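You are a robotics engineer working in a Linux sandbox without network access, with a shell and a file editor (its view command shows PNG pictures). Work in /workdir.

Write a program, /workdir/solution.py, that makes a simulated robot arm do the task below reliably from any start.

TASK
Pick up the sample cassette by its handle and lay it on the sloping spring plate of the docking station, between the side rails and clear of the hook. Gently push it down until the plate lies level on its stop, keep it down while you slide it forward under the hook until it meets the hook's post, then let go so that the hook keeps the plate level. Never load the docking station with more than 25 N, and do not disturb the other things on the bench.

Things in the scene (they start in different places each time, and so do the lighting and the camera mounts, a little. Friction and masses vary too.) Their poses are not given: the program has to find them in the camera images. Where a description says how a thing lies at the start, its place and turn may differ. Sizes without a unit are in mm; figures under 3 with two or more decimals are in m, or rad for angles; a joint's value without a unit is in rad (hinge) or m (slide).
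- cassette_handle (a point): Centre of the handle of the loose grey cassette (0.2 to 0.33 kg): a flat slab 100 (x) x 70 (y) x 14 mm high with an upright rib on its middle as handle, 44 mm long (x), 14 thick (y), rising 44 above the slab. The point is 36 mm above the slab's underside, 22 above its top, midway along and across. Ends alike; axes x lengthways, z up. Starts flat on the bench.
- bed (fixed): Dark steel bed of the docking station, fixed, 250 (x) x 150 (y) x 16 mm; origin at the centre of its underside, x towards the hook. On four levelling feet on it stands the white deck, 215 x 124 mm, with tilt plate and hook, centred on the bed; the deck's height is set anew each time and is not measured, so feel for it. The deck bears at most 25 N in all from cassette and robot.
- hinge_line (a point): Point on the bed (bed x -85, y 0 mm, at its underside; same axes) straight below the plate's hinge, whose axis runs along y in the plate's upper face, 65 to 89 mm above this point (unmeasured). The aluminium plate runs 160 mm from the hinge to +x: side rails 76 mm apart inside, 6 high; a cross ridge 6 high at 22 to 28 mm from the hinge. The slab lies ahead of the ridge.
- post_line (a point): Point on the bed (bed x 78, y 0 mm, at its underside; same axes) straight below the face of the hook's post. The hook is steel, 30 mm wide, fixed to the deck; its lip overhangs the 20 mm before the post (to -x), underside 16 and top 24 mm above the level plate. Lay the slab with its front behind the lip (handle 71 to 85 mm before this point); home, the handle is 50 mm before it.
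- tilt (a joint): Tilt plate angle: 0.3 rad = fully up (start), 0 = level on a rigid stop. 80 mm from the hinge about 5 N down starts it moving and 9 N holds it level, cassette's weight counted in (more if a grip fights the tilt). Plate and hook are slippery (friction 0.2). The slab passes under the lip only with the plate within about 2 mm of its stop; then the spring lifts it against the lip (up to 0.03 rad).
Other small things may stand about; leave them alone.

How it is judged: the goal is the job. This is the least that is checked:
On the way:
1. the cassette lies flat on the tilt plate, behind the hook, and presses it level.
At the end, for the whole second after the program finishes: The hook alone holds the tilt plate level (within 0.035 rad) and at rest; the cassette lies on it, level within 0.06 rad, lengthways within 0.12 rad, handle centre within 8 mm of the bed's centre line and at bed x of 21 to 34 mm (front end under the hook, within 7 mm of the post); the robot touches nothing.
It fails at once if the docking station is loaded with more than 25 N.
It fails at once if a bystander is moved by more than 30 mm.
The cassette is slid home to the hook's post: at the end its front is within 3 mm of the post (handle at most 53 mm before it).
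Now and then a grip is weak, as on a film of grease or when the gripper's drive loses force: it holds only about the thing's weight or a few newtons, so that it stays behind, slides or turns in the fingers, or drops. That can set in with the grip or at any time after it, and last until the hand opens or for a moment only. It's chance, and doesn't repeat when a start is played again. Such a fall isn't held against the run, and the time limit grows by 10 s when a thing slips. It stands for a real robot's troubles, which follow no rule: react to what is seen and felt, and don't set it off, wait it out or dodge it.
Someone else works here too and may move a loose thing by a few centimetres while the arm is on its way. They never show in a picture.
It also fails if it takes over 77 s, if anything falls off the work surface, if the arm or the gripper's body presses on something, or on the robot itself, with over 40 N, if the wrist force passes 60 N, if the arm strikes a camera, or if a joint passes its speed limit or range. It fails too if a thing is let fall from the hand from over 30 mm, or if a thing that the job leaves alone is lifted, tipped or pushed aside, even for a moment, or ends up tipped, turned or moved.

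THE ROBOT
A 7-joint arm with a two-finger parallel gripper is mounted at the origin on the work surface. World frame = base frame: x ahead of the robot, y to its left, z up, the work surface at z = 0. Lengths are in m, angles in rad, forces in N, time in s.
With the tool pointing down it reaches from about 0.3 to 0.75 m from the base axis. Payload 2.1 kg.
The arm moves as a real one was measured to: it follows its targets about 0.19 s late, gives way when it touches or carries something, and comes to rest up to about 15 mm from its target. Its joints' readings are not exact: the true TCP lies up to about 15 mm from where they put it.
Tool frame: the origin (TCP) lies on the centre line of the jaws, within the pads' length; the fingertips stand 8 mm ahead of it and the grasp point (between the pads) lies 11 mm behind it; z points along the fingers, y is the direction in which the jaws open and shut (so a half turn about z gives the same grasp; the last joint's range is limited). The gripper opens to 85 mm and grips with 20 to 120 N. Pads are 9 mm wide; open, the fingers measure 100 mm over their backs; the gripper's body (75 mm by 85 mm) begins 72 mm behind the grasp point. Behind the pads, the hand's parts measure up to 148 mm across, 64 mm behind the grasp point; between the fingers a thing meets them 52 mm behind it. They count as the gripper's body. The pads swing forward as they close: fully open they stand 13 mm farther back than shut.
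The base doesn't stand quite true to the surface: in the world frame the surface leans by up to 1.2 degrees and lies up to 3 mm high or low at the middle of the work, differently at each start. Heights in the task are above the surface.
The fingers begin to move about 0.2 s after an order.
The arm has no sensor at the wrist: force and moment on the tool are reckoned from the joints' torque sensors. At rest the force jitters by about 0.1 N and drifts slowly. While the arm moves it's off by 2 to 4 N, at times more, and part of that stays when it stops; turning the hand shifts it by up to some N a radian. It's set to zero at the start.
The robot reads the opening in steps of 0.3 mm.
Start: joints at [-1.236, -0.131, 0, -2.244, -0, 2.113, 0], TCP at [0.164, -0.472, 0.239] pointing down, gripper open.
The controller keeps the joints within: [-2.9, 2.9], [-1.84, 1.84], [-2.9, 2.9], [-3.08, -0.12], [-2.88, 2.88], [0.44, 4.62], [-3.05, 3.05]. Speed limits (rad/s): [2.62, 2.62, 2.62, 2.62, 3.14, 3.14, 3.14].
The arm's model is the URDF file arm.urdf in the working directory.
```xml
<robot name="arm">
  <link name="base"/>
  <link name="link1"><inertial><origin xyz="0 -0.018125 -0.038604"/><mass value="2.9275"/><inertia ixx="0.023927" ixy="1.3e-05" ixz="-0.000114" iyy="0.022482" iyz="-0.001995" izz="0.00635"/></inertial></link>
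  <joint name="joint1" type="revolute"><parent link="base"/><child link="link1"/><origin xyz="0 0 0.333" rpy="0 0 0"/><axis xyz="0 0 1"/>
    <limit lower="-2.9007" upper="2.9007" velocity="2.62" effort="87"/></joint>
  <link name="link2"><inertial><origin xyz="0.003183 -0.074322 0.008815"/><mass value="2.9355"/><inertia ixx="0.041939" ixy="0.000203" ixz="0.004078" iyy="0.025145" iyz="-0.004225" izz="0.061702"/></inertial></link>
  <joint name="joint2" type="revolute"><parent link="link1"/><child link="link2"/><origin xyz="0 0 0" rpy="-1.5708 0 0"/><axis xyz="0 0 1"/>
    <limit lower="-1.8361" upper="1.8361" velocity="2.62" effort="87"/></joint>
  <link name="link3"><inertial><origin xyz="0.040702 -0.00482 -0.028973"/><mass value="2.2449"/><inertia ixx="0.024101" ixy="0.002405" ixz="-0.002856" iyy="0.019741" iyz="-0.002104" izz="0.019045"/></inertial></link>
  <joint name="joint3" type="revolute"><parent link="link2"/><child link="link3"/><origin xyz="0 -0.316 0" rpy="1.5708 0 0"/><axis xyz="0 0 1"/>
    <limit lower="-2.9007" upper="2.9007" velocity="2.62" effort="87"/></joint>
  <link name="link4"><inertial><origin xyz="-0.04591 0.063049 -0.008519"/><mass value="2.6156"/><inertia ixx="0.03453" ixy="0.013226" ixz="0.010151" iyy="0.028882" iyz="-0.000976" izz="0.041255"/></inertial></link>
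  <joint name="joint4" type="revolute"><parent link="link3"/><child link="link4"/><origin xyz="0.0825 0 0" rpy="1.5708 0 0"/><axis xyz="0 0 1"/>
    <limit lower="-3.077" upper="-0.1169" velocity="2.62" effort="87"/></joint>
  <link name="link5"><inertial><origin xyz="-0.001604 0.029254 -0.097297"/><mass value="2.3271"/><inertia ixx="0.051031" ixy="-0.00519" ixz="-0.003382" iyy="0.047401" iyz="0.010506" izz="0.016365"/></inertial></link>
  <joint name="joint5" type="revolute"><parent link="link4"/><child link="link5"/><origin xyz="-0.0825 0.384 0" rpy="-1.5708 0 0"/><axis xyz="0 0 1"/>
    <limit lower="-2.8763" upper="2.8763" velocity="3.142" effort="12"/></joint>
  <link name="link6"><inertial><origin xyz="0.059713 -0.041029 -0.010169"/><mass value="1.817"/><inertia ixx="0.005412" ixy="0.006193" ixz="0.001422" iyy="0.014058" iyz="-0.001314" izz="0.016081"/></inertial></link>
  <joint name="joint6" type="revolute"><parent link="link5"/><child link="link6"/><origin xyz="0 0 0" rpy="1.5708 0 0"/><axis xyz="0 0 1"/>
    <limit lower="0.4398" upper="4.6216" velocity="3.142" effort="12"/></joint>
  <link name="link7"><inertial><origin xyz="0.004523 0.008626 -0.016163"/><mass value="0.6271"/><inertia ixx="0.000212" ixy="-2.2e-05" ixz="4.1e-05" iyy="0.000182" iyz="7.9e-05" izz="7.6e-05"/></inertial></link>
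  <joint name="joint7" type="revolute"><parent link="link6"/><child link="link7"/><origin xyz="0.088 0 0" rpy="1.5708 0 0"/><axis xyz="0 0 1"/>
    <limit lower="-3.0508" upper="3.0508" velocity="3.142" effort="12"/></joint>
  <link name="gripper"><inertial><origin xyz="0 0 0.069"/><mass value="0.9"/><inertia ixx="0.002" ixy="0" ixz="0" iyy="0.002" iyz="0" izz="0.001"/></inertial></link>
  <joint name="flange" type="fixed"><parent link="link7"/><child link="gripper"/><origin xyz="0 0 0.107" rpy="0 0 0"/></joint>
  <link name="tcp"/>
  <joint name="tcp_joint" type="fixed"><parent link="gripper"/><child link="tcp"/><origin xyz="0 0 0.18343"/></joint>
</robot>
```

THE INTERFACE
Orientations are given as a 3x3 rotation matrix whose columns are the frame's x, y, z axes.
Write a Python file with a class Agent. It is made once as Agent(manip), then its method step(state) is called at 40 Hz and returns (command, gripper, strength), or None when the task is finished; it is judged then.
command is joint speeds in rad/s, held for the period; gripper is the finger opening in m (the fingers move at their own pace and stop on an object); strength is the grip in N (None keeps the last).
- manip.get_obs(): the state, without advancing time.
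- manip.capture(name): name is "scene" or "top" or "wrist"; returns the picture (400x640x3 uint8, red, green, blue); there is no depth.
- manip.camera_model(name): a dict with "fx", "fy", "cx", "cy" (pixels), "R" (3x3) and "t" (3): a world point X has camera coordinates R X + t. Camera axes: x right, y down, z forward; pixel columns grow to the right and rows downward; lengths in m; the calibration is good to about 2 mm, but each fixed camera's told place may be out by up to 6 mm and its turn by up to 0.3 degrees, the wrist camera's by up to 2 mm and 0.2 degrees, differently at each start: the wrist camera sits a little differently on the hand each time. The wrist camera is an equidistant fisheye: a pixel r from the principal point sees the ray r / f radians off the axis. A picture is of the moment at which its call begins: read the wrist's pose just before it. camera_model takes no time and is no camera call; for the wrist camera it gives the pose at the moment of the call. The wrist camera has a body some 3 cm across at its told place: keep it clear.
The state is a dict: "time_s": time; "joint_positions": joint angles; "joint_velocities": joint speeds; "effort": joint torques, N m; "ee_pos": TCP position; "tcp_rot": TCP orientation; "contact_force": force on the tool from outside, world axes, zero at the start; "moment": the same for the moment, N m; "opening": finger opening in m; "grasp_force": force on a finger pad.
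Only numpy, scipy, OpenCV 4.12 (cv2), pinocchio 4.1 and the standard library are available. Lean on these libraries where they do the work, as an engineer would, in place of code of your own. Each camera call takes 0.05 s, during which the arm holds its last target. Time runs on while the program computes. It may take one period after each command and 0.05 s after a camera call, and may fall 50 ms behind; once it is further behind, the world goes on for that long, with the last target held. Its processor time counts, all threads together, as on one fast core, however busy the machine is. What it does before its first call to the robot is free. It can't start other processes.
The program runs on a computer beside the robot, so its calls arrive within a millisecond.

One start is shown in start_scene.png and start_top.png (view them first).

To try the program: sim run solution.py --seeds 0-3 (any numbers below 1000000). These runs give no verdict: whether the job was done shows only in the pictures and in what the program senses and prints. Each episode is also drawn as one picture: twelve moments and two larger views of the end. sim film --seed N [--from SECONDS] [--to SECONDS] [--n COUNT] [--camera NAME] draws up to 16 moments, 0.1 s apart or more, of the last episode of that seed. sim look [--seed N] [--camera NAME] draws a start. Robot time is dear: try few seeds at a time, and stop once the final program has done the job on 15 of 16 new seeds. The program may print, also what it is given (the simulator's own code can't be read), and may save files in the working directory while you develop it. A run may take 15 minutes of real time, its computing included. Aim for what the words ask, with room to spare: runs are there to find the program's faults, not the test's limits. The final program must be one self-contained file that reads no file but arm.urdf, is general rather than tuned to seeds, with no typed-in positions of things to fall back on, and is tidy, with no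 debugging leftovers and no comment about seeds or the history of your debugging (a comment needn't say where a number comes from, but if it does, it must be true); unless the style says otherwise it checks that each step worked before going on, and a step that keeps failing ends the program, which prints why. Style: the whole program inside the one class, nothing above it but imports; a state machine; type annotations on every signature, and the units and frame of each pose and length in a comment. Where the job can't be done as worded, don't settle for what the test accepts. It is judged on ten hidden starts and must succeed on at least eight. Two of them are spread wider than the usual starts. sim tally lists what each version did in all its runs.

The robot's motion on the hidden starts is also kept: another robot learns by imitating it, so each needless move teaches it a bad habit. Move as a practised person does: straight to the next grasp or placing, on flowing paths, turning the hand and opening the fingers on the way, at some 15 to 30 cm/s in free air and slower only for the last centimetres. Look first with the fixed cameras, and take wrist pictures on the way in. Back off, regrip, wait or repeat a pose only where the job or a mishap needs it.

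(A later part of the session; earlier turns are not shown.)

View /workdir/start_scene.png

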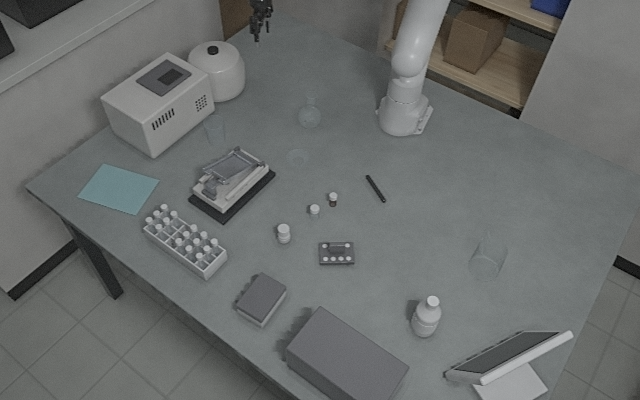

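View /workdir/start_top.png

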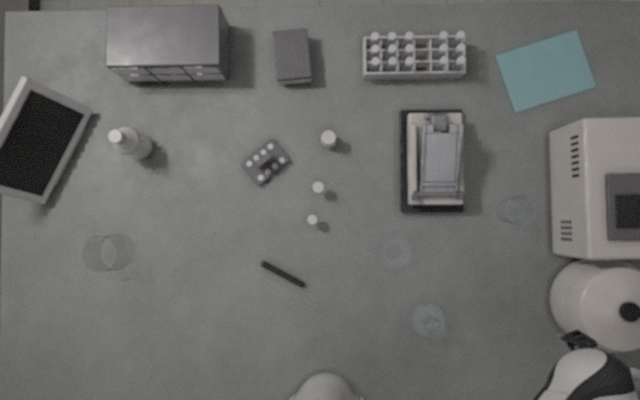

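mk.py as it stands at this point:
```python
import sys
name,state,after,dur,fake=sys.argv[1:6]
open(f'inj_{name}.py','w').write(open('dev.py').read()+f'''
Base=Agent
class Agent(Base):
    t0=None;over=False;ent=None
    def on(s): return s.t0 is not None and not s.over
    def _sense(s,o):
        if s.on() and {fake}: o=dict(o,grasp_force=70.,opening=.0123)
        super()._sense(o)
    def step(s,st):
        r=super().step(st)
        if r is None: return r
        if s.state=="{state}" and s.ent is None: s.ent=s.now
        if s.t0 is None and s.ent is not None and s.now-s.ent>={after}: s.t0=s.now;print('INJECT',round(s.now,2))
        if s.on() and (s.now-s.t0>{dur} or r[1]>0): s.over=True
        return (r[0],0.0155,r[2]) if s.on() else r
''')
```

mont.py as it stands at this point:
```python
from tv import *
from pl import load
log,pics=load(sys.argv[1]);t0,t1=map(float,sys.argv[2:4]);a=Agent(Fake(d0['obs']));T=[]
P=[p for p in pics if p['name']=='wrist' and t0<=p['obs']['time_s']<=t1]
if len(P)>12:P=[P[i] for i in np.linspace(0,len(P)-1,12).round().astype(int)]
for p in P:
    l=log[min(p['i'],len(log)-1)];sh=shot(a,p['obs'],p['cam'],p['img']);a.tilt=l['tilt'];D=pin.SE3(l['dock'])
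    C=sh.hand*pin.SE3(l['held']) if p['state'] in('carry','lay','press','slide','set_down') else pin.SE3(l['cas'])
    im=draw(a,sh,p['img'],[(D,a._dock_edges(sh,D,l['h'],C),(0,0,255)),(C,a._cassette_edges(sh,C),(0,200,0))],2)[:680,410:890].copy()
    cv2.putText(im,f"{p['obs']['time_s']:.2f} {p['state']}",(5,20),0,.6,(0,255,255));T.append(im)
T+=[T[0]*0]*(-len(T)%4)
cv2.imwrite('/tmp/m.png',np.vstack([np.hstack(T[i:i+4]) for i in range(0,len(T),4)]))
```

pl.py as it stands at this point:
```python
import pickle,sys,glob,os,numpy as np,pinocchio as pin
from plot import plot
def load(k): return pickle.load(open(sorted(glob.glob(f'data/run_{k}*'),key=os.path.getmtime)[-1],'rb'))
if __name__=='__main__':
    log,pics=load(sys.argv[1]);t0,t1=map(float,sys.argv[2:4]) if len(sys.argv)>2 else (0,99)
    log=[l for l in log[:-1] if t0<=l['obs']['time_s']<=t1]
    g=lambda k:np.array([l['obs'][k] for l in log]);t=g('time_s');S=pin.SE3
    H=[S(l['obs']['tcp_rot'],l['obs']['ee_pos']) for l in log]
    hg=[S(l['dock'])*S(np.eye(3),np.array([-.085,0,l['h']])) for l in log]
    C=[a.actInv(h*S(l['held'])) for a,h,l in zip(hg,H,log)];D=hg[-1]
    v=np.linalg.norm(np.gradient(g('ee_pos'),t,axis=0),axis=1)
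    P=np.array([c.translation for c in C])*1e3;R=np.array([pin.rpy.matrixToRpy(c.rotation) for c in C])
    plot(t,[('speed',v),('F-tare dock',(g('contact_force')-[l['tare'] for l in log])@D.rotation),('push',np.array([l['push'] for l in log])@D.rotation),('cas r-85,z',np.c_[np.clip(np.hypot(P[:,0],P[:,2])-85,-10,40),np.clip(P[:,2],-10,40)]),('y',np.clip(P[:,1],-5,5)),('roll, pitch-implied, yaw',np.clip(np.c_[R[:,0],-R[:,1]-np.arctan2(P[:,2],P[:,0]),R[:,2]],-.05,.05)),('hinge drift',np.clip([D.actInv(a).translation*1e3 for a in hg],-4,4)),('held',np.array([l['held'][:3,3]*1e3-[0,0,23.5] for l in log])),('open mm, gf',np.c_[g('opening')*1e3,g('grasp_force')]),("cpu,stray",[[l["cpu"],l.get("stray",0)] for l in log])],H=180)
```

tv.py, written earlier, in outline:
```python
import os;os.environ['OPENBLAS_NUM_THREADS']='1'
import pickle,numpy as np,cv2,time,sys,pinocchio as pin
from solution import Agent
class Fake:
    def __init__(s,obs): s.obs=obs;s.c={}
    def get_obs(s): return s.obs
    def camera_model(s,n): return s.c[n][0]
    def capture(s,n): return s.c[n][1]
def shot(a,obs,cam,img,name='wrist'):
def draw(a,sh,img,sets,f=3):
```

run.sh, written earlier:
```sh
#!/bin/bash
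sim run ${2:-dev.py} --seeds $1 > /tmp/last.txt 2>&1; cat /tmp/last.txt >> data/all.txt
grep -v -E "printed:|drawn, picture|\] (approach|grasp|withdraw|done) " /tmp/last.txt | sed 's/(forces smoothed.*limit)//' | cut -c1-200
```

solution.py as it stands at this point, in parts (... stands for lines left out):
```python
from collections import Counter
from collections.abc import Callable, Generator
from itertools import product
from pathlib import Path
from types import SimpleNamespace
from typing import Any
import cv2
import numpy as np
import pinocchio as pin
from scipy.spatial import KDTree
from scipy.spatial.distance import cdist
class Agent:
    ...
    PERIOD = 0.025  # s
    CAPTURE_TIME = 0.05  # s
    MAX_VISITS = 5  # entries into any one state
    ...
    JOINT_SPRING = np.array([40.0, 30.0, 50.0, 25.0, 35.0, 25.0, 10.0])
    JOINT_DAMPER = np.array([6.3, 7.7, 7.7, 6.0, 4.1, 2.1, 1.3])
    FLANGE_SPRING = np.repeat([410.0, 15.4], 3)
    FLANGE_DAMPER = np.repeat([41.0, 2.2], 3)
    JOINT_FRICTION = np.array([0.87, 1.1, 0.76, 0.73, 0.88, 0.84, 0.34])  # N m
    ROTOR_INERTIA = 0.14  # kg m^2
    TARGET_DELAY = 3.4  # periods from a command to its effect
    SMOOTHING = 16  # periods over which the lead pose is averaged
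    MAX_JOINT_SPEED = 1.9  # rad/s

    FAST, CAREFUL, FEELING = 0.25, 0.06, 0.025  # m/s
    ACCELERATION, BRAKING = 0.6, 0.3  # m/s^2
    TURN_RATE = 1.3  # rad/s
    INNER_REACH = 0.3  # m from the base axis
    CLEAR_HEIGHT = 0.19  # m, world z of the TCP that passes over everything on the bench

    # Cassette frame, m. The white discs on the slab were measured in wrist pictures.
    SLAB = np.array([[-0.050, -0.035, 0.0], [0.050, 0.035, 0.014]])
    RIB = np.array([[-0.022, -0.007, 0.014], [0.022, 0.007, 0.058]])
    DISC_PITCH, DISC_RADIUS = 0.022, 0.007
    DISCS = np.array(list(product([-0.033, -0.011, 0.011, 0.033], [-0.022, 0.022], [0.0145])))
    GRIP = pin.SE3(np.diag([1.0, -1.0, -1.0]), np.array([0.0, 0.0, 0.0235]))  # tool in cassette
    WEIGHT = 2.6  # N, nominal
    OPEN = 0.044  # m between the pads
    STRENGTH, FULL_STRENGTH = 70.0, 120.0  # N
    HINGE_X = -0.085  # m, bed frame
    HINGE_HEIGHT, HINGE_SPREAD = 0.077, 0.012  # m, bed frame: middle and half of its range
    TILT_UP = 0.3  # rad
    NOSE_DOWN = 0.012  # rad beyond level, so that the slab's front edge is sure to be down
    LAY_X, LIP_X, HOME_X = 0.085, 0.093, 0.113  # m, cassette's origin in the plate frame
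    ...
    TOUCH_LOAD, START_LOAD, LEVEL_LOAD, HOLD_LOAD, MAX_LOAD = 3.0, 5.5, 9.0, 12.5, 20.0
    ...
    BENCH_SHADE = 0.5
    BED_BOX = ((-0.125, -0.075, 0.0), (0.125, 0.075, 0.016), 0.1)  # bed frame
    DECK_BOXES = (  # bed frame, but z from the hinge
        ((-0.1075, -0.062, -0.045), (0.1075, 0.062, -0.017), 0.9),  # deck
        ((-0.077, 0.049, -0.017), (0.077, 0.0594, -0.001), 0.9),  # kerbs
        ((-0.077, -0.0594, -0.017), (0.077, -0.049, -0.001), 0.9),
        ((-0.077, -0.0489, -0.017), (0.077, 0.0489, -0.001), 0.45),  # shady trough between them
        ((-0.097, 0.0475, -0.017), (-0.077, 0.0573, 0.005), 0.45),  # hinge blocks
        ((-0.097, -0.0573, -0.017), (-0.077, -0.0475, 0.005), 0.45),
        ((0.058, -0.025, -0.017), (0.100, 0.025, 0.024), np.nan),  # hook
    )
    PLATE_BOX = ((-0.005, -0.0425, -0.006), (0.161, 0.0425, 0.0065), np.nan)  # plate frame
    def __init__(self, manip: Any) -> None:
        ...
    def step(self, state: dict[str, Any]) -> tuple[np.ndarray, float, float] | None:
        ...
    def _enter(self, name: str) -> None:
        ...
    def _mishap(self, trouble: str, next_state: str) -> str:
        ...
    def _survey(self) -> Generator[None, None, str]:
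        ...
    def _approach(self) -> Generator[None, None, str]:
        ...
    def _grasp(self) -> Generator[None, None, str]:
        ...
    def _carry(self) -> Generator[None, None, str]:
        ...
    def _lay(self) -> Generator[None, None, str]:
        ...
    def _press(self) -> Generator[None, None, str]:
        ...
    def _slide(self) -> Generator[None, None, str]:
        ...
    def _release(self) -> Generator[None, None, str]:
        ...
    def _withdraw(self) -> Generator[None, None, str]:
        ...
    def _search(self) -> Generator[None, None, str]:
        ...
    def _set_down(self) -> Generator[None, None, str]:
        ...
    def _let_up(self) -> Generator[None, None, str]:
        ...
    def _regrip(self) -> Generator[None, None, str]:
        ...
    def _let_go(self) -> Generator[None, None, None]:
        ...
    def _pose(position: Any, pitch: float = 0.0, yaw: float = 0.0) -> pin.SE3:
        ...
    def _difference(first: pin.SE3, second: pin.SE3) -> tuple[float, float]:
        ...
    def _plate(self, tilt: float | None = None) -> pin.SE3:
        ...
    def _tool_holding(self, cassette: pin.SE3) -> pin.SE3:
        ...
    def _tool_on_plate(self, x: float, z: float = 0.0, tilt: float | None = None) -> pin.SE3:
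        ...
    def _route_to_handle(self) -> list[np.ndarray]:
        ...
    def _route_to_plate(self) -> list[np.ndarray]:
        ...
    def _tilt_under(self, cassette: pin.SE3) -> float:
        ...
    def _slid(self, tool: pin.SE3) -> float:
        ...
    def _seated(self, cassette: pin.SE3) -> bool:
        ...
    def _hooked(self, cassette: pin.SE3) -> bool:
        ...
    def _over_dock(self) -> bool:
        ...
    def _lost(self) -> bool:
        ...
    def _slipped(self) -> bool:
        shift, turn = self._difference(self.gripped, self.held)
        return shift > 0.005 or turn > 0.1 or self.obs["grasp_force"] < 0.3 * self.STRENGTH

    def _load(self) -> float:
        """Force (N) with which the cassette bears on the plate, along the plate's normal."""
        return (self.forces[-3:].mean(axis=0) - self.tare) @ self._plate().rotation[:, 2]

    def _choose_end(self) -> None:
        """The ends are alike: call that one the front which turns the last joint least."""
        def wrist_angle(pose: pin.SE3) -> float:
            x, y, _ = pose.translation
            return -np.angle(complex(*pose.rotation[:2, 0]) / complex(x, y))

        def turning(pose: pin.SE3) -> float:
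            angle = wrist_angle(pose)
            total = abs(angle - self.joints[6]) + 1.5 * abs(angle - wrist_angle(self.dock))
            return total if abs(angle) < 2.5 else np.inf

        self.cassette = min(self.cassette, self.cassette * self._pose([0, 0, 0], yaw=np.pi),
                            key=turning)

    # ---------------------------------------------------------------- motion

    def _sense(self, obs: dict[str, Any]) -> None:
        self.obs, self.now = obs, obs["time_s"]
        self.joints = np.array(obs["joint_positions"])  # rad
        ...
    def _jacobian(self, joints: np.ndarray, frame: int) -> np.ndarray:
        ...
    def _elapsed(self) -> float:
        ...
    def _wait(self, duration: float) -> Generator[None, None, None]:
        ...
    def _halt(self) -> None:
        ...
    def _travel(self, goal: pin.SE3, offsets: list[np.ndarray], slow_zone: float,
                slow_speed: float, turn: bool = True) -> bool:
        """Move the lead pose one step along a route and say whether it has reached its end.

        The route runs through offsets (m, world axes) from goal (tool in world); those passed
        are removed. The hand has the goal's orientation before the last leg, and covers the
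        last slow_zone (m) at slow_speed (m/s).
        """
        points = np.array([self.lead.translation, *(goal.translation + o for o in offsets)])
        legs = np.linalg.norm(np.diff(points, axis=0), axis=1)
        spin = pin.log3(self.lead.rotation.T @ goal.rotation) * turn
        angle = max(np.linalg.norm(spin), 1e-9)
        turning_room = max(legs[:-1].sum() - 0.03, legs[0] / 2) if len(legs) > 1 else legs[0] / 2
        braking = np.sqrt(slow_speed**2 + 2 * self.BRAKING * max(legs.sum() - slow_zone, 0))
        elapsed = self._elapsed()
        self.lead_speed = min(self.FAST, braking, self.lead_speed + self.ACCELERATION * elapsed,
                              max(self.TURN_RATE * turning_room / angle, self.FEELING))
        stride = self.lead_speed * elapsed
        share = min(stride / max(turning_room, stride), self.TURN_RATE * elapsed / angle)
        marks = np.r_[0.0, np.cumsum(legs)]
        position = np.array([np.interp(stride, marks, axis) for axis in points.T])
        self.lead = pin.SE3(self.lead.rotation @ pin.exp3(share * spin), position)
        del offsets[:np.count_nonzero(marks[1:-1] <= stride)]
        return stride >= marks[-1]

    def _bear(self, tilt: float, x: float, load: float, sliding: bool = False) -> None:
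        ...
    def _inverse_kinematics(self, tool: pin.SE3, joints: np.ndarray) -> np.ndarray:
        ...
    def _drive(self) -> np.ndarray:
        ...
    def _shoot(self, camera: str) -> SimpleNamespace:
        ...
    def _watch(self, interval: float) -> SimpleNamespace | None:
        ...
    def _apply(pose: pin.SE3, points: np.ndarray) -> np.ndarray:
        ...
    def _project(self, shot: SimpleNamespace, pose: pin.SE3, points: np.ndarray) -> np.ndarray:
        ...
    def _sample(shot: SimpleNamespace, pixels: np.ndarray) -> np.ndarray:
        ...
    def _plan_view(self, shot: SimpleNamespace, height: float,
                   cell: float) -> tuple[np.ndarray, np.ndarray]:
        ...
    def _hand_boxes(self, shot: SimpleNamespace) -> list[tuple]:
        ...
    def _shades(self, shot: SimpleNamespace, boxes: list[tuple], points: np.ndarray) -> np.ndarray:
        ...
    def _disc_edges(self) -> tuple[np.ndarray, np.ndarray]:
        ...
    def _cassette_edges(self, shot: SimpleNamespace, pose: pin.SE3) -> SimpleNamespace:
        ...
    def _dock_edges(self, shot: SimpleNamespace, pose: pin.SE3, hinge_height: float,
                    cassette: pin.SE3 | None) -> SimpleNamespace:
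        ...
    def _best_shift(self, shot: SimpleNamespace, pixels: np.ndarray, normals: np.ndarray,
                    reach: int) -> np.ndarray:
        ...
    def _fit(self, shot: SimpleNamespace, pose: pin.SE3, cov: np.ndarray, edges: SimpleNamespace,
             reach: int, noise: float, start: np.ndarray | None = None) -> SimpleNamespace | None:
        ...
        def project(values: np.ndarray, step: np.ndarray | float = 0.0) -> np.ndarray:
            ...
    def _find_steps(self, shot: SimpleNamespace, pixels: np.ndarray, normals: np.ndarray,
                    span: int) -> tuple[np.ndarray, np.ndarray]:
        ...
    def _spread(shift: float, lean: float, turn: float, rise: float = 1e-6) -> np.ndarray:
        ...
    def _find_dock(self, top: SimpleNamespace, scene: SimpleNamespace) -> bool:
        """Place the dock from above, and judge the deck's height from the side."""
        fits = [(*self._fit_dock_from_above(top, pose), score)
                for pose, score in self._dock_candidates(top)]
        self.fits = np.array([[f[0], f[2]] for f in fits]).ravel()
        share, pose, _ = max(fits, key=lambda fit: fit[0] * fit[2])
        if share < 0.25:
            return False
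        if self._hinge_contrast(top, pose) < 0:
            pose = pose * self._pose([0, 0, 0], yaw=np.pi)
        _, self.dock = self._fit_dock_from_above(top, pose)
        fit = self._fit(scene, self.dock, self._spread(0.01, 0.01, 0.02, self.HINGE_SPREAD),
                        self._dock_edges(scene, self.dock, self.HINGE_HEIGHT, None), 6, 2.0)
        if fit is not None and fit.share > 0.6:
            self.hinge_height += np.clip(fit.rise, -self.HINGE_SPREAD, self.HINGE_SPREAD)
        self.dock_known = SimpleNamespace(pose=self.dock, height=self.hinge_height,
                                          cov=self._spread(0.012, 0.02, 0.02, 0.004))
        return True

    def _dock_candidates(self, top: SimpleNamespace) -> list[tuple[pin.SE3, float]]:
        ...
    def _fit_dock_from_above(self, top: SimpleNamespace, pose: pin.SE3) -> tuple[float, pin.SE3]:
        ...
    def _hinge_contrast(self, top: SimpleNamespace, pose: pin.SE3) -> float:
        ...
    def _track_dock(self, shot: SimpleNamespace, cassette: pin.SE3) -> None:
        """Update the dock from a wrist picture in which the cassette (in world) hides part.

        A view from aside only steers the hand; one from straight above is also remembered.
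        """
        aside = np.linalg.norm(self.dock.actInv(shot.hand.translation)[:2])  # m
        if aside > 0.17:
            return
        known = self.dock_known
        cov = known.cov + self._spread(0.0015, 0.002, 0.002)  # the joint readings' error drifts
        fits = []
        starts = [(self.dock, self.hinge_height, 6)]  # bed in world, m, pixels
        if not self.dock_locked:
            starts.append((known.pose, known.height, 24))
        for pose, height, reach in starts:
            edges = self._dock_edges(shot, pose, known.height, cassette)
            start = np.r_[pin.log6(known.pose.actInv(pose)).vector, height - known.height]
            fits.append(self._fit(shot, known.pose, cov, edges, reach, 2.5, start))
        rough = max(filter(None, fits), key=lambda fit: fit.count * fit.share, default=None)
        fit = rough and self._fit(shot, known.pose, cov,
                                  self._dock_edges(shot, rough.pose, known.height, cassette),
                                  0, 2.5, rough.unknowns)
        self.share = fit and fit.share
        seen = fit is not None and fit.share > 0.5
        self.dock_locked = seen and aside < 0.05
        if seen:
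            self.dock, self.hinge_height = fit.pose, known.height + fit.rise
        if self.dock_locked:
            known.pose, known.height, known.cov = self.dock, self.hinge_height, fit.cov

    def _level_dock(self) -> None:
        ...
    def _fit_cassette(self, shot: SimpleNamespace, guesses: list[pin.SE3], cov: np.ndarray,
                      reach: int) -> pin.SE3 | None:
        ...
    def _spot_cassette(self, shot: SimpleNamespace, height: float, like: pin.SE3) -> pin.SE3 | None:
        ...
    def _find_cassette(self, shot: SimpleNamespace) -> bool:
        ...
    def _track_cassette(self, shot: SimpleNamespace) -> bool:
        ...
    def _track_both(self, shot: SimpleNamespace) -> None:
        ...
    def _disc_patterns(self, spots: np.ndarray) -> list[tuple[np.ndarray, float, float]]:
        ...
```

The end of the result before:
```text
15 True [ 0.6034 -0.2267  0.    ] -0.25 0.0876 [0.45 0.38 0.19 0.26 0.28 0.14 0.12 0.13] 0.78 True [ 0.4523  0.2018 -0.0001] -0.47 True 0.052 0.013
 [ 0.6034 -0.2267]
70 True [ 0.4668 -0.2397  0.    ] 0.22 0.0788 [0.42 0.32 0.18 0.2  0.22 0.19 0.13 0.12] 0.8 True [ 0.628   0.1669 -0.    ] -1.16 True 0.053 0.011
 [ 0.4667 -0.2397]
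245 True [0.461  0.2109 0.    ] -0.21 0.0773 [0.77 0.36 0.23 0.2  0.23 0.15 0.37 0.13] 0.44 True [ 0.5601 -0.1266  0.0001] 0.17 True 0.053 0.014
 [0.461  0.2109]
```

```bash
cd /workdir; python3 - <<'E'
import re,numpy as np
A=[]
for l in open('/tmp/o'):
    m=re.match(r'(\d+) (\w+) \[(.*?)\] (\S+) \S+ \[(.*?)\] (\S+) (\w+) \[(.*?)\] (\S+)',l)
    A.append([*map(float,m[3].split()[:2]),float(m[4]),*map(float,m[8].split()[:2])])
A=np.array(A)
for n,v in dict(near=np.linalg.norm(A[:,:2]-A[:,3:],axis=1),far=-np.hypot(*A[:,3:].T),bottle=np.linalg.norm(A[:,3:]-[.62,.47],axis=1),right=A[:,4],dockfar=-np.hypot(*A[:,:2].T)).items(): i=np.argsort(v)[:2];print(n,i,v[i].round(3))
E
python3 mk.py slack press 1.45 9 1; python3 mk.py nof grasp 0 9 0
(cat dev.py; cat <<'E'
Base=Agent
class Agent(Base):
    once=False
    def _slide(s):
        g=super()._slide()
        while True:
            if not s.once and s._slid(s.hand)>0.099:
                s.once=True;s._halt();print('INJECT');return 'regrip'
            try: next(g)
            except StopIteration as e: return e.value
            yield
E
) > inj_short.py
./run.sh 15 inj_slack.py; ./run.sh 70 inj_nof.py; ./run.sh 174 inj_short.py
```

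```text
near [161  34] [0.158 0.178]
far [27 73] [-0.729 -0.724]
bottle [ 0 36] [0.167 0.18 ]
right [156 336] [-0.361 -0.338]
dockfar [47 53] [-0.667 -0.666]
seed 15: ran (16.72 s, 0.14 s of it while the program computed)
  peaks : {'wrist_N': 14.96, 'joint_speed': 0.29}
    log 595_-202_22261
    [4.78] carry [-165.5  376.3  -86.9] [   0.     0.  -206.3] load 3.3 h 86.1 felt 0.0 held [-1.6  3.2 23.3] [ 4.2 -0.8 -1.4]
    5.0 s: the cassette slides in the grip -> set_down
    [5.01] set_down [-165.8  376.1  -85.9] [  -1.2    0.1 -205.2] load -1.3 h 86.1 felt 0.0 held [-1.4  3.  23.2] [ 4.8 -2.1 -0.4]
    [5.01] regrip [-165.8  376.1  -85.9] [  -1.2    0.1 -205.2] load -1.3 h 86.1 felt 0.0 held [-1.4  3.  23.2] [ 4.8 -2.1 -0.4]
    [6.33] carry [-165.4  375.4  -87. ] [   2.2   -0.4 -203.7] load 4.0 h 86.1 felt 0.0 held [-0.6  3.5 23.6] [0.1 3.5 1. ]
    [9.33] lay [73.8 -1.5 60.4] [  -0.3 -297.7   -6. ] load 0.3 h 85.6 felt 0.0 held [-0.3  3.1 23.5] [-1.1  2.9  0.3]
    [10.43] press [81.4 -0.2 25.2] [   1.3 -301.    -0.7] load 4.4 h 83.8 felt 0.5 held [-0.3  3.1 23.6] [-1.8  2.8 -0. ]
    INJECT 11.88
    [12.33] slide [85.6  1.  -2.6] [6.4 7.6 2.2] load 13.3 h 84.0 felt 0.5 held [-0.4  3.  23.6] [4.3 3.3 1.7]
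    [13.86] release [113.1   0.2  -1.1] [ 3.6 18.1  1.8] load 12.8 h 84.5 felt 0.5 held [-0.4  3.1 21.8] [16.1 13.6  3.7]
    15.4 s: done, the cassette is home and the hook holds the plate
    final [113.3   2.7   1.1] [-8.8 -5.7 -6. ]
1 run
seed 70: ran (18.83 s, 0.13 s of it while the program computed)
  peaks : {'wrist_N': 23.91, 'joint_speed': 0.55}; upsets: ['cassette was moved 34 mm at 3.1 s']
    log 448_-235_22311
    4.1 s: the fingers met something -> search
    [4.10] search [308.6 366.5 -29.2] [   23.     35.6 -2866.2] load 28.0 h 76.8 felt 0.0 held [-0.   0.  23.5] [0. 0. 0.]
    INJECT 6.4
    7.1 s: the grip has no force -> regrip
    [7.08] regrip [304.5 367.7 -69.1] [   31.6    -9.6 -1395.4] load -1.0 h 76.8 felt 0.0 held [-0.9  2.2 24.3] [ 1.2  9.  -3.2]
    [8.60] carry [302.5 367.4 -82. ] [    0.      0.  -1397.1] load -0.2 h 76.8 felt 0.0 held [-0.8  2.9 24.3] [ 0.2  7.8 -3.8]
    [11.55] lay [ 65.  -11.9  52. ] [  14.9 -299.9  -16.9] load -3.6 h 75.8 felt 0.0 held [-1.   2.7 23.8] [ 5.  12.  -2.9]
    [12.57] press [80.3 -0.1 24.8] [   0.8 -298.9    0.4] load 5.0 h 74.2 felt -0.3 held [-1.   2.6 23.9] [ 2.1 11.3 -3.4]
    [14.38] slide [84.7 -0.7  0.4] [0.9 0.9 3.2] load 15.9 h 73.8 felt -0.3 held [-1.2  2.8 24. ] [-0.1 17.  -7.2]
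    [15.95] release [112.8  -0.7   0.7] [-0.1  5.6  2.2] load 14.4 h 73.8 felt -0.3 held [-0.7  2.8 23.9] [ 0.3  3.9 -2.9]
    17.5 s: done, the cassette is home and the hook holds the plate
    final [112.8  -1.    2.2] [  0.  -12.3   1.1]
1 run
seed 174: ran (16.57 s, 0.14 s of it while the program computed)
  peaks : {'wrist_N': 13.69, 'joint_speed': 0.31}; upsets: ['cassette was moved 31 mm at 2.2 s']
    log 488_296_22338
    [3.96] carry [ 242.  -487.8 -107.4] [   0.     0.  -868.8] load 2.4 h 86.6 felt 0.0 held [-0.4  1.4 23.7] [-2.6  5.4  1.5]
    [7.21] lay [70.4  0.3 58.9] [  -1.8 -296.6    0.5] load 0.8 h 85.8 felt 0.0 held [ 0.1  1.4 23.3] [0.5 3.  0.6]
    [8.33] press [82.6 -0.  25.5] [   1.  -298.4   -0.4] load 4.3 h 86.0 felt -0.1 held [ 0.1  1.5 23.3] [-1.1  4.2  0.1]
    [10.16] slide [85.4  0.5 -0.2] [ 2.1  9.2 -3.4] load 13.6 h 86.9 felt -0.1 held [-0.1  1.3 23.3] [ 3.3 10.1  2. ]
    INJECT
    [10.96] regrip [99.2 -0.4 -0.1] [ 3.1 13.2 -3.2] load 12.2 h 87.1 felt -0.1 held [-0.1  1.3 23.3] [ 4.4 12.2  1. ]
    [12.28] press [101.9  -0.7   1.5] [ 1.5 -1.7  7.9] load 5.1 h 87.1 felt -0.1 held [ 0.8  1.5 23.3] [-3.   6.6 11.3]
    [12.78] slide [101.8  -1.1  -0.2] [-0.1  8.5  1.4] load 16.3 h 87.2 felt -0.1 held [ 0.8  1.5 23.2] [-1.1  7.5 14.6]
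    [13.68] release [113.   -0.4  -0.3] [-0.9 12.3 -4.5] load 15.2 h 87.2 felt -0.1 held [ 0.8  1.3 23.2] [ 2.2  4.1 10.6]
    15.2 s: done, the cassette is home and the hook holds the plate
    final [113.2   2.    2.1] [ -0.9  -6.8 -17.4]
1 run
```

```bash
cd /workdir; python3 mont.py 448_-235 2.2 5.3; python3 - <<'E'
from pl import *
log,pics=load('448_-235');np.set_printoptions(precision=3,suppress=True)
for l in log[90:190:4]: print(round(l['obs']['time_s'],2),l['state'],l['obs']['ee_pos'],l['lead'][:3,3],l['cas'][:3,3],pin.rpy.matrixToRpy(l['cas'][:3,:3]),round(l['stray'],3),l['obs']['contact_force'].round())
E
```

View /tmp/m.png

```text
2.42 approach [ 0.434 -0.079  0.205] [ 0.472 -0.021  0.201] [0.607 0.178 0.   ] [-0.001 -0.001  1.988] 0.001 [ 0. -3. -1.]
2.52 approach [ 0.448 -0.059  0.204] [ 0.486 -0.001  0.199] [0.607 0.178 0.   ] [-0.001 -0.001  1.988] 0.001 [ 2. -2. -2.]
2.62 approach [ 0.462 -0.039  0.202] [0.5   0.02  0.197] [0.607 0.178 0.   ] [-0.001 -0.001  1.988] 0.002 [ 1. -3. -0.]
2.73 approach [ 0.476 -0.018  0.2  ] [0.523 0.049 0.196] [0.614 0.168 0.007] [-0.032  0.012  1.997] 0.001 [ 1. -2. -1.]
2.88 approach [0.497 0.015 0.198] [0.54  0.068 0.196] [0.614 0.168 0.007] [-0.032  0.012  1.997] 0.0 [ 2. -4. -0.]
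3.02 approach [0.52  0.044 0.196] [0.564 0.095 0.196] [0.615 0.168 0.008] [-0.032  0.017  1.997] 0.0 [ 0. -4. -0.]
3.12 approach [0.536 0.062 0.196] [0.575 0.11  0.179] [0.615 0.168 0.008] [-0.032  0.017  1.997] 0.001 [ 1. -3.  0.]
3.27 approach [0.561 0.089 0.195] [0.578 0.134 0.152] [0.582 0.172 0.007] [-0.032  0.02   1.996] 0.002 [ 1. -3.  0.]
3.38 approach [0.573 0.106 0.186] [0.58  0.16  0.124] [0.582 0.172 0.008] [-0.035  0.021  1.996] 0.005 [ 3. -2.  2.]
3.52 approach [0.581 0.13  0.157] [0.581 0.172 0.106] [0.582 0.172 0.008] [-0.035  0.021  1.996] 0.003 [ 2. -3.  1.]
3.67 approach [0.58  0.155 0.126] [0.581 0.173 0.078] [0.582 0.174 0.008] [-0.033  0.02   1.999] 0.002 [ 2. -3. -0.]
3.77 approach [0.579 0.169 0.108] [0.581 0.173 0.063] [0.582 0.174 0.008] [-0.033  0.02   1.999] 0.004 [ 1. -2. -1.]
3.92 approach [0.58  0.174 0.083] [0.581 0.174 0.046] [0.581 0.175 0.008] [-0.031  0.02   2.001] 0.002 [ 1. -1.  0.]
4.03 approach [0.581 0.172 0.07 ] [0.58  0.175 0.036] [0.581 0.176 0.008] [-0.031  0.02   1.997] 0.011 [-4. -4. 20.]
4.17 search [0.582 0.173 0.071] [0.582 0.173 0.071] [0.581 0.176 0.008] [-0.031  0.02   1.997] 0.0 [-3. -4. 17.]
4.28 search [0.583 0.173 0.072] [0.582 0.173 0.071] [0.581 0.176 0.008] [-0.031  0.02   1.997] 0.001 [ 2. -3. -0.]
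4.38 search [0.583 0.173 0.072] [0.582 0.173 0.071] [0.581 0.176 0.008] [-0.031  0.02   1.997] 0.001 [ 2. -2. -0.]
4.47 search [0.583 0.172 0.072] [0.582 0.173 0.071] [0.581 0.176 0.008] [-0.031  0.02   1.997] 0.001 [ 2. -2. -0.]
4.58 search [0.583 0.172 0.072] [0.582 0.173 0.071] [0.581 0.176 0.008] [-0.031  0.02   1.997] 0.001 [ 2. -2. -0.]
4.78 approach [0.583 0.172 0.072] [0.582 0.173 0.076] [0.583 0.177 0.008] [ 0.042 -0.02  -1.167] 0.001 [ 2. -3. -0.]
4.88 approach [0.583 0.172 0.072] [0.582 0.173 0.08 ] [0.583 0.176 0.008] [ 0.027 -0.023 -1.166] 0.001 [ 2. -2. -1.]
5.03 approach [0.582 0.172 0.073] [0.582 0.173 0.082] [0.583 0.176 0.008] [ 0.027 -0.023 -1.166] 0.003 [ 2. -2. -3.]
5.17 approach [0.582 0.172 0.077] [0.581 0.173 0.086] [0.582 0.176 0.008] [ 0.03  -0.013 -1.168] 0.003 [ 1. -1. -2.]
5.28 approach [0.581 0.172 0.08 ] [0.581 0.172 0.09 ] [0.582 0.175 0.008] [ 0.036 -0.01  -1.169] 0.002 [ 1. -2. -2.]
5.42 approach [0.581 0.171 0.085] [0.58  0.172 0.092] [0.582 0.175 0.008] [ 0.036 -0.01  -1.169] 0.002 [ 2. -2. -2.]
```

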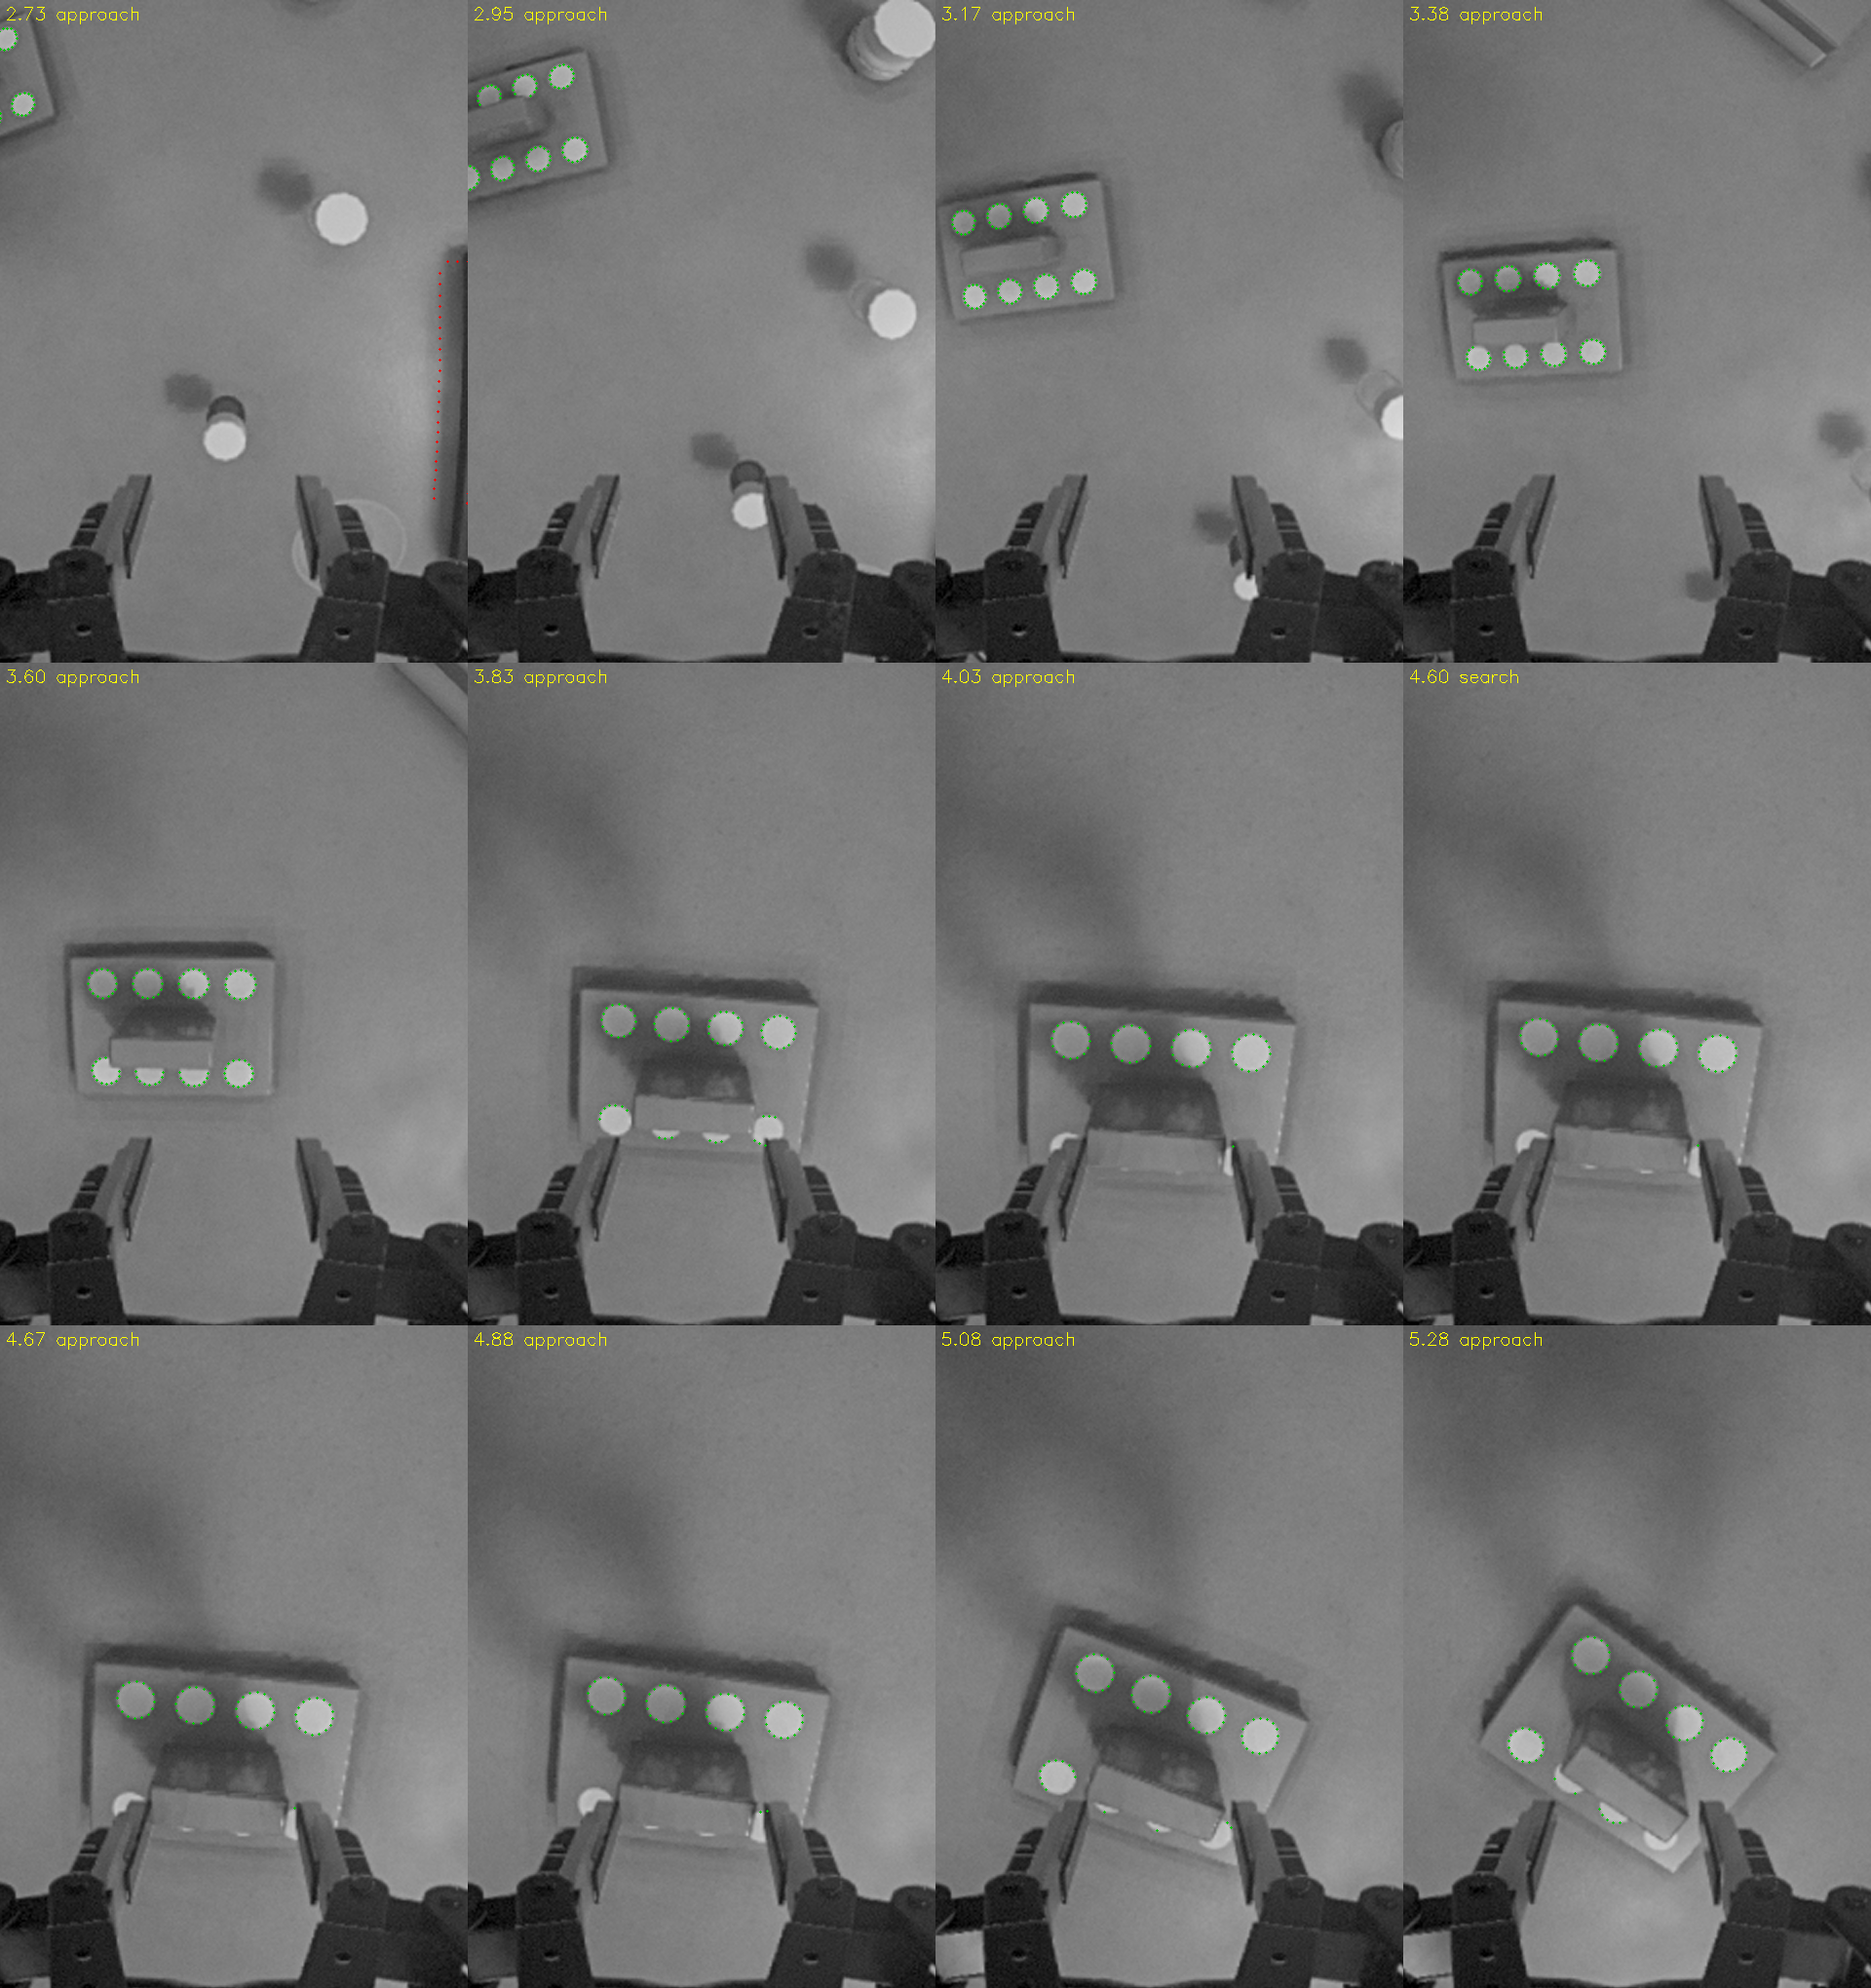

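```bash
cd /workdir; python3 - <<'E'
s=open('solution.py').read()
def between(a,b,new):
    global s
    i=s.index(a);j=s.index(b,i);s=s[:i]+new+s[j:]
between("    def _choose_end","        self.cassette = min(",'''    def _choose_end(self) -> None:
        """The ends are alike: call that one the front which needs the least turning of the
        hand, to grasp and then to dock, within the last joint's range."""
        def turning(cassette: pin.SE3) -> float:
            heading = self.joints[0] - self.joints[6]  # rad, world yaw of the tool, unwrapped
            total = 0.0
            for pose, weight in ((cassette, 1.0), (self.dock, 1.5)):
                turn = np.angle(complex(*pose.rotation[:2, 0]) / np.exp(1j * heading))
                heading += turn
                last_joint = np.angle(complex(*pose.translation[:2])) - heading
                total += weight * abs(turn) + 100.0 * max(abs(last_joint) - 2.6, 0.0)
            return total

''')
s=s.replace("        self.fits = np.array([[f[0], f[2]] for f in fits]).ravel()\n","").replace("        self.share = fit and fit.share\n","")
open('solution.py','w').write(s)
E
cat > kin.py <<'E'
from tv import *
import re
rng=np.random.default_rng(1);A=[]
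for l in open('/tmp/o'):
    m=re.match(r'(\d+) (\w+) \[(.*?)\] (\S+) \S+ \[(.*?)\] (\S+) (\w+) \[(.*?)\] (\S+)',l)
    A.append([*map(float,m[3].split()[:2]),float(m[4]),*map(float,m[8].split()[:2]),float(m[9])])
while len(A)<640:
    s=rng.choice([-1,1]);r=[rng.uniform(.34,.7),s*rng.uniform(.03,.38),rng.uniform(-.6,.6),rng.uniform(.33,.75),-s*rng.uniform(0,.42),rng.uniform(-1.57,1.57)]
    if np.hypot(r[3],r[4])<.77 and np.hypot(r[0]-r[3],r[1]-r[4])>.17: A.append(r)
R=[]
for r in A:
    a=Agent(Fake(d0['obs']));a.dock=a._pose([r[0],r[1],0],yaw=r[2]);a.cassette=a._pose([r[3],r[4],0],yaw=r[5]);a._choose_end();q=a.joints;Q=[q];err=0;clear=1;T=[]
    for leg in (0,1):
        off=a._route_to_plate() if leg else a._route_to_handle();n=len(off);a.lead_speed=0;done=False
        while not done:
            done=a._travel(a._tool_on_plate(.085),off,.005,.04,turn=len(off)<n) if leg else a._travel(a.cassette*a.GRIP,off,.01,.06)
            q=a._inverse_kinematics(a.lead,q);Q.append(q);pin.framesForwardKinematics(a.arm,a.arm_data,q);err=max(err,*a._difference(a.arm_data.oMf[a.tcp_frame],a.lead))
            if leg:
                g=np.array([[x,y,0] for x in np.linspace(-.05,.05,5) for y in np.linspace(-.035,.035,4)]);P=a._apply(a._plate().actInv(a.lead*a.held),g)
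                d=np.linalg.norm(np.maximum(np.maximum(P-[.16,.042,.006],[0,-.042,-.08]-P),0),axis=1).min()
                if len(off)>1: clear=min(clear,d)
        T.append(len(Q)*.025)
    R.append([err,np.abs(np.diff(Q,axis=0)).max()*40,np.abs(np.array(Q)[:,6]).max(),-clear,T[0],T[1]-T[0]])
R=np.array(R)
for X in (R[:340],R[340:]): print('err,qd,q7,-clear,t1,t2',X.max(0),np.median(X,0))
E
python3 kin.py
```

```text
err,qd,q7,-clear,t1,t2 [ 0.      2.3787  2.4906 -0.0305  4.575   3.875 ] [ 0.      0.9657  0.945  -0.0396  3.525   2.825 ]
err,qd,q7,-clear,t1,t2 [ 0.1926  2.5698  2.5794 -0.016   5.05    4.5   ] [ 0.      1.0412  1.1407 -0.0396  3.5125  2.975 ]
```

```bash
cd /workdir; python3 - <<'E'
s=open('solution.py').read()
def rep(a,b):
    global s
    assert s.count(a)==1,(s.count(a),a); s=s.replace(a,b)
rep('''        self.lead_speed = min(self.FAST, braking, self.lead_speed + self.ACCELERATION * elapsed,
                              max(self.TURN_RATE * turning_room / angle, self.FEELING))
''','''        joint_rate = np.abs(self.trail[-1, :7] - self.trail[-2, :7]).max() / self.PERIOD + 1e-9
        self.lead_speed = min(self.FAST, braking, self.lead_speed + self.ACCELERATION * elapsed,
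                              max(self.TURN_RATE * turning_room / angle, self.FEELING),
                              max(self.lead_speed * self.JOINT_RATE / joint_rate, 0.6 * self.FAST))
''')
rep("    TURN_RATE = 1.3  # rad/s","    TURN_RATE, JOINT_RATE = 1.2, 1.4  # rad/s, of the hand and of any joint")
open('solution.py','w').write(s)
s=open('kin.py').read()
s=s.replace("Q.append(q);","Q.append(q);a.trail[-2]=a.trail[-1];a.trail[-1,:7]=q;").replace("    R.append([err","    if err>.01 or np.abs(np.diff(Q,axis=0)).max()*40>2: print(np.round(r,2),round(err,2),np.abs(np.diff(Q,axis=0)).max(0)*40,np.max(Q,0)[[3,5]])\n    R.append([err")
open('kin.py','w').write(s)
E
python3 kin.py | tail -22
```

```text
[ 0.37  0.12  0.32  0.62 -0.05 -0.39] 0.08 [0.5411 0.8481 0.0189 1.1776 0.1295 0.5809 0.4038] [-1.8837  2.7527]
[ 0.35  0.2   0.57  0.45 -0.31 -0.18] 0.03 [0.7267 0.5997 0.0189 0.7461 0.1803 0.5948 0.4693] [-2.1883  2.7806]
[ 0.36  0.09 -0.37  0.56 -0.19  1.44] 0.04 [0.6612 0.7301 0.0189 0.9356 0.2819 0.5602 0.7574] [-2.045   2.6075]
[ 0.35  0.09  0.3   0.37 -0.13 -0.77] 0.16 [0.644  0.7524 0.0189 0.5396 0.1759 0.8434 0.7169] [-2.2429  2.7926]
[ 0.37 -0.05 -0.49  0.68  0.22 -1.17] 0.09 [0.6016 0.8975 0.0189 1.3876 0.2192 0.5712 0.8435] [-1.4543  2.6809]
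[ 0.34  0.14  0.52  0.66 -0.16  1.12] 0.11 [0.5766 0.7786 0.0189 1.1615 0.2551 0.5335 1.087 ] [-1.6287  2.7129]
[ 0.43  0.15  0.1   0.75 -0.13 -0.1 ] 0.0 [0.508  1.2219 0.0189 2.0376 0.2855 0.9938 0.5599] [-1.1386  2.7926]
[ 0.35  0.05 -0.32  0.56 -0.18 -0.93] 0.12 [0.5781 0.8665 0.0189 1.0677 0.3056 0.5591 0.4068] [-2.0216  2.6138]
[ 0.36  0.16  0.14  0.34 -0.4   0.44] 0.03 [0.8226 0.5844 0.0189 0.6795 0.4219 0.6215 1.2284] [-2.2429  2.7407]
[ 0.35  0.04  0.02  0.57 -0.25  1.18] 0.19 [0.5016 0.7589 0.0189 0.9912 0.1421 0.5314 0.8928] [-1.8908  2.6146]
[ 0.37  0.05  0.16  0.59 -0.33  0.5 ] 0.1 [0.5926 0.791  0.0189 1.1862 0.2749 0.5209 0.9698] [-1.6401  2.7294]
[ 0.35 -0.14  0.18  0.47  0.25 -0.43] 0.02 [0.7604 0.6754 0.0189 0.7552 0.4933 0.6117 1.4302] [-2.2429  2.6459]
[ 0.37 -0.05  0.34  0.66  0.13 -0.4 ] 0.06 [0.5854 0.9104 0.0189 1.3406 0.4727 0.65   1.3286] [-1.6945  2.6531]
[ 0.37  0.06  0.56  0.67 -0.28  0.9 ] 0.07 [0.4932 0.9197 0.0189 1.4541 0.2073 0.608  0.7903] [-1.378   2.6755]
[ 0.37 -0.08 -0.43  0.37  0.2  -1.39] 0.1 [0.7953 0.7806 0.0189 0.5898 0.4193 0.766  1.4281] [-2.2429  2.7575]
err,qd,q7,-clear,t1,t2 [ 0.      1.9496  2.4906 -0.0305  4.575   3.875 ] [ 0.      0.9633  0.945  -0.0396  3.525   2.875 ]
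err,qd,q7,-clear,t1,t2 [ 0.1925  2.0376  2.5794 -0.016   5.05    4.525 ] [ 0.      1.0365  1.1407 -0.0395  3.5125  3.025 ]
```

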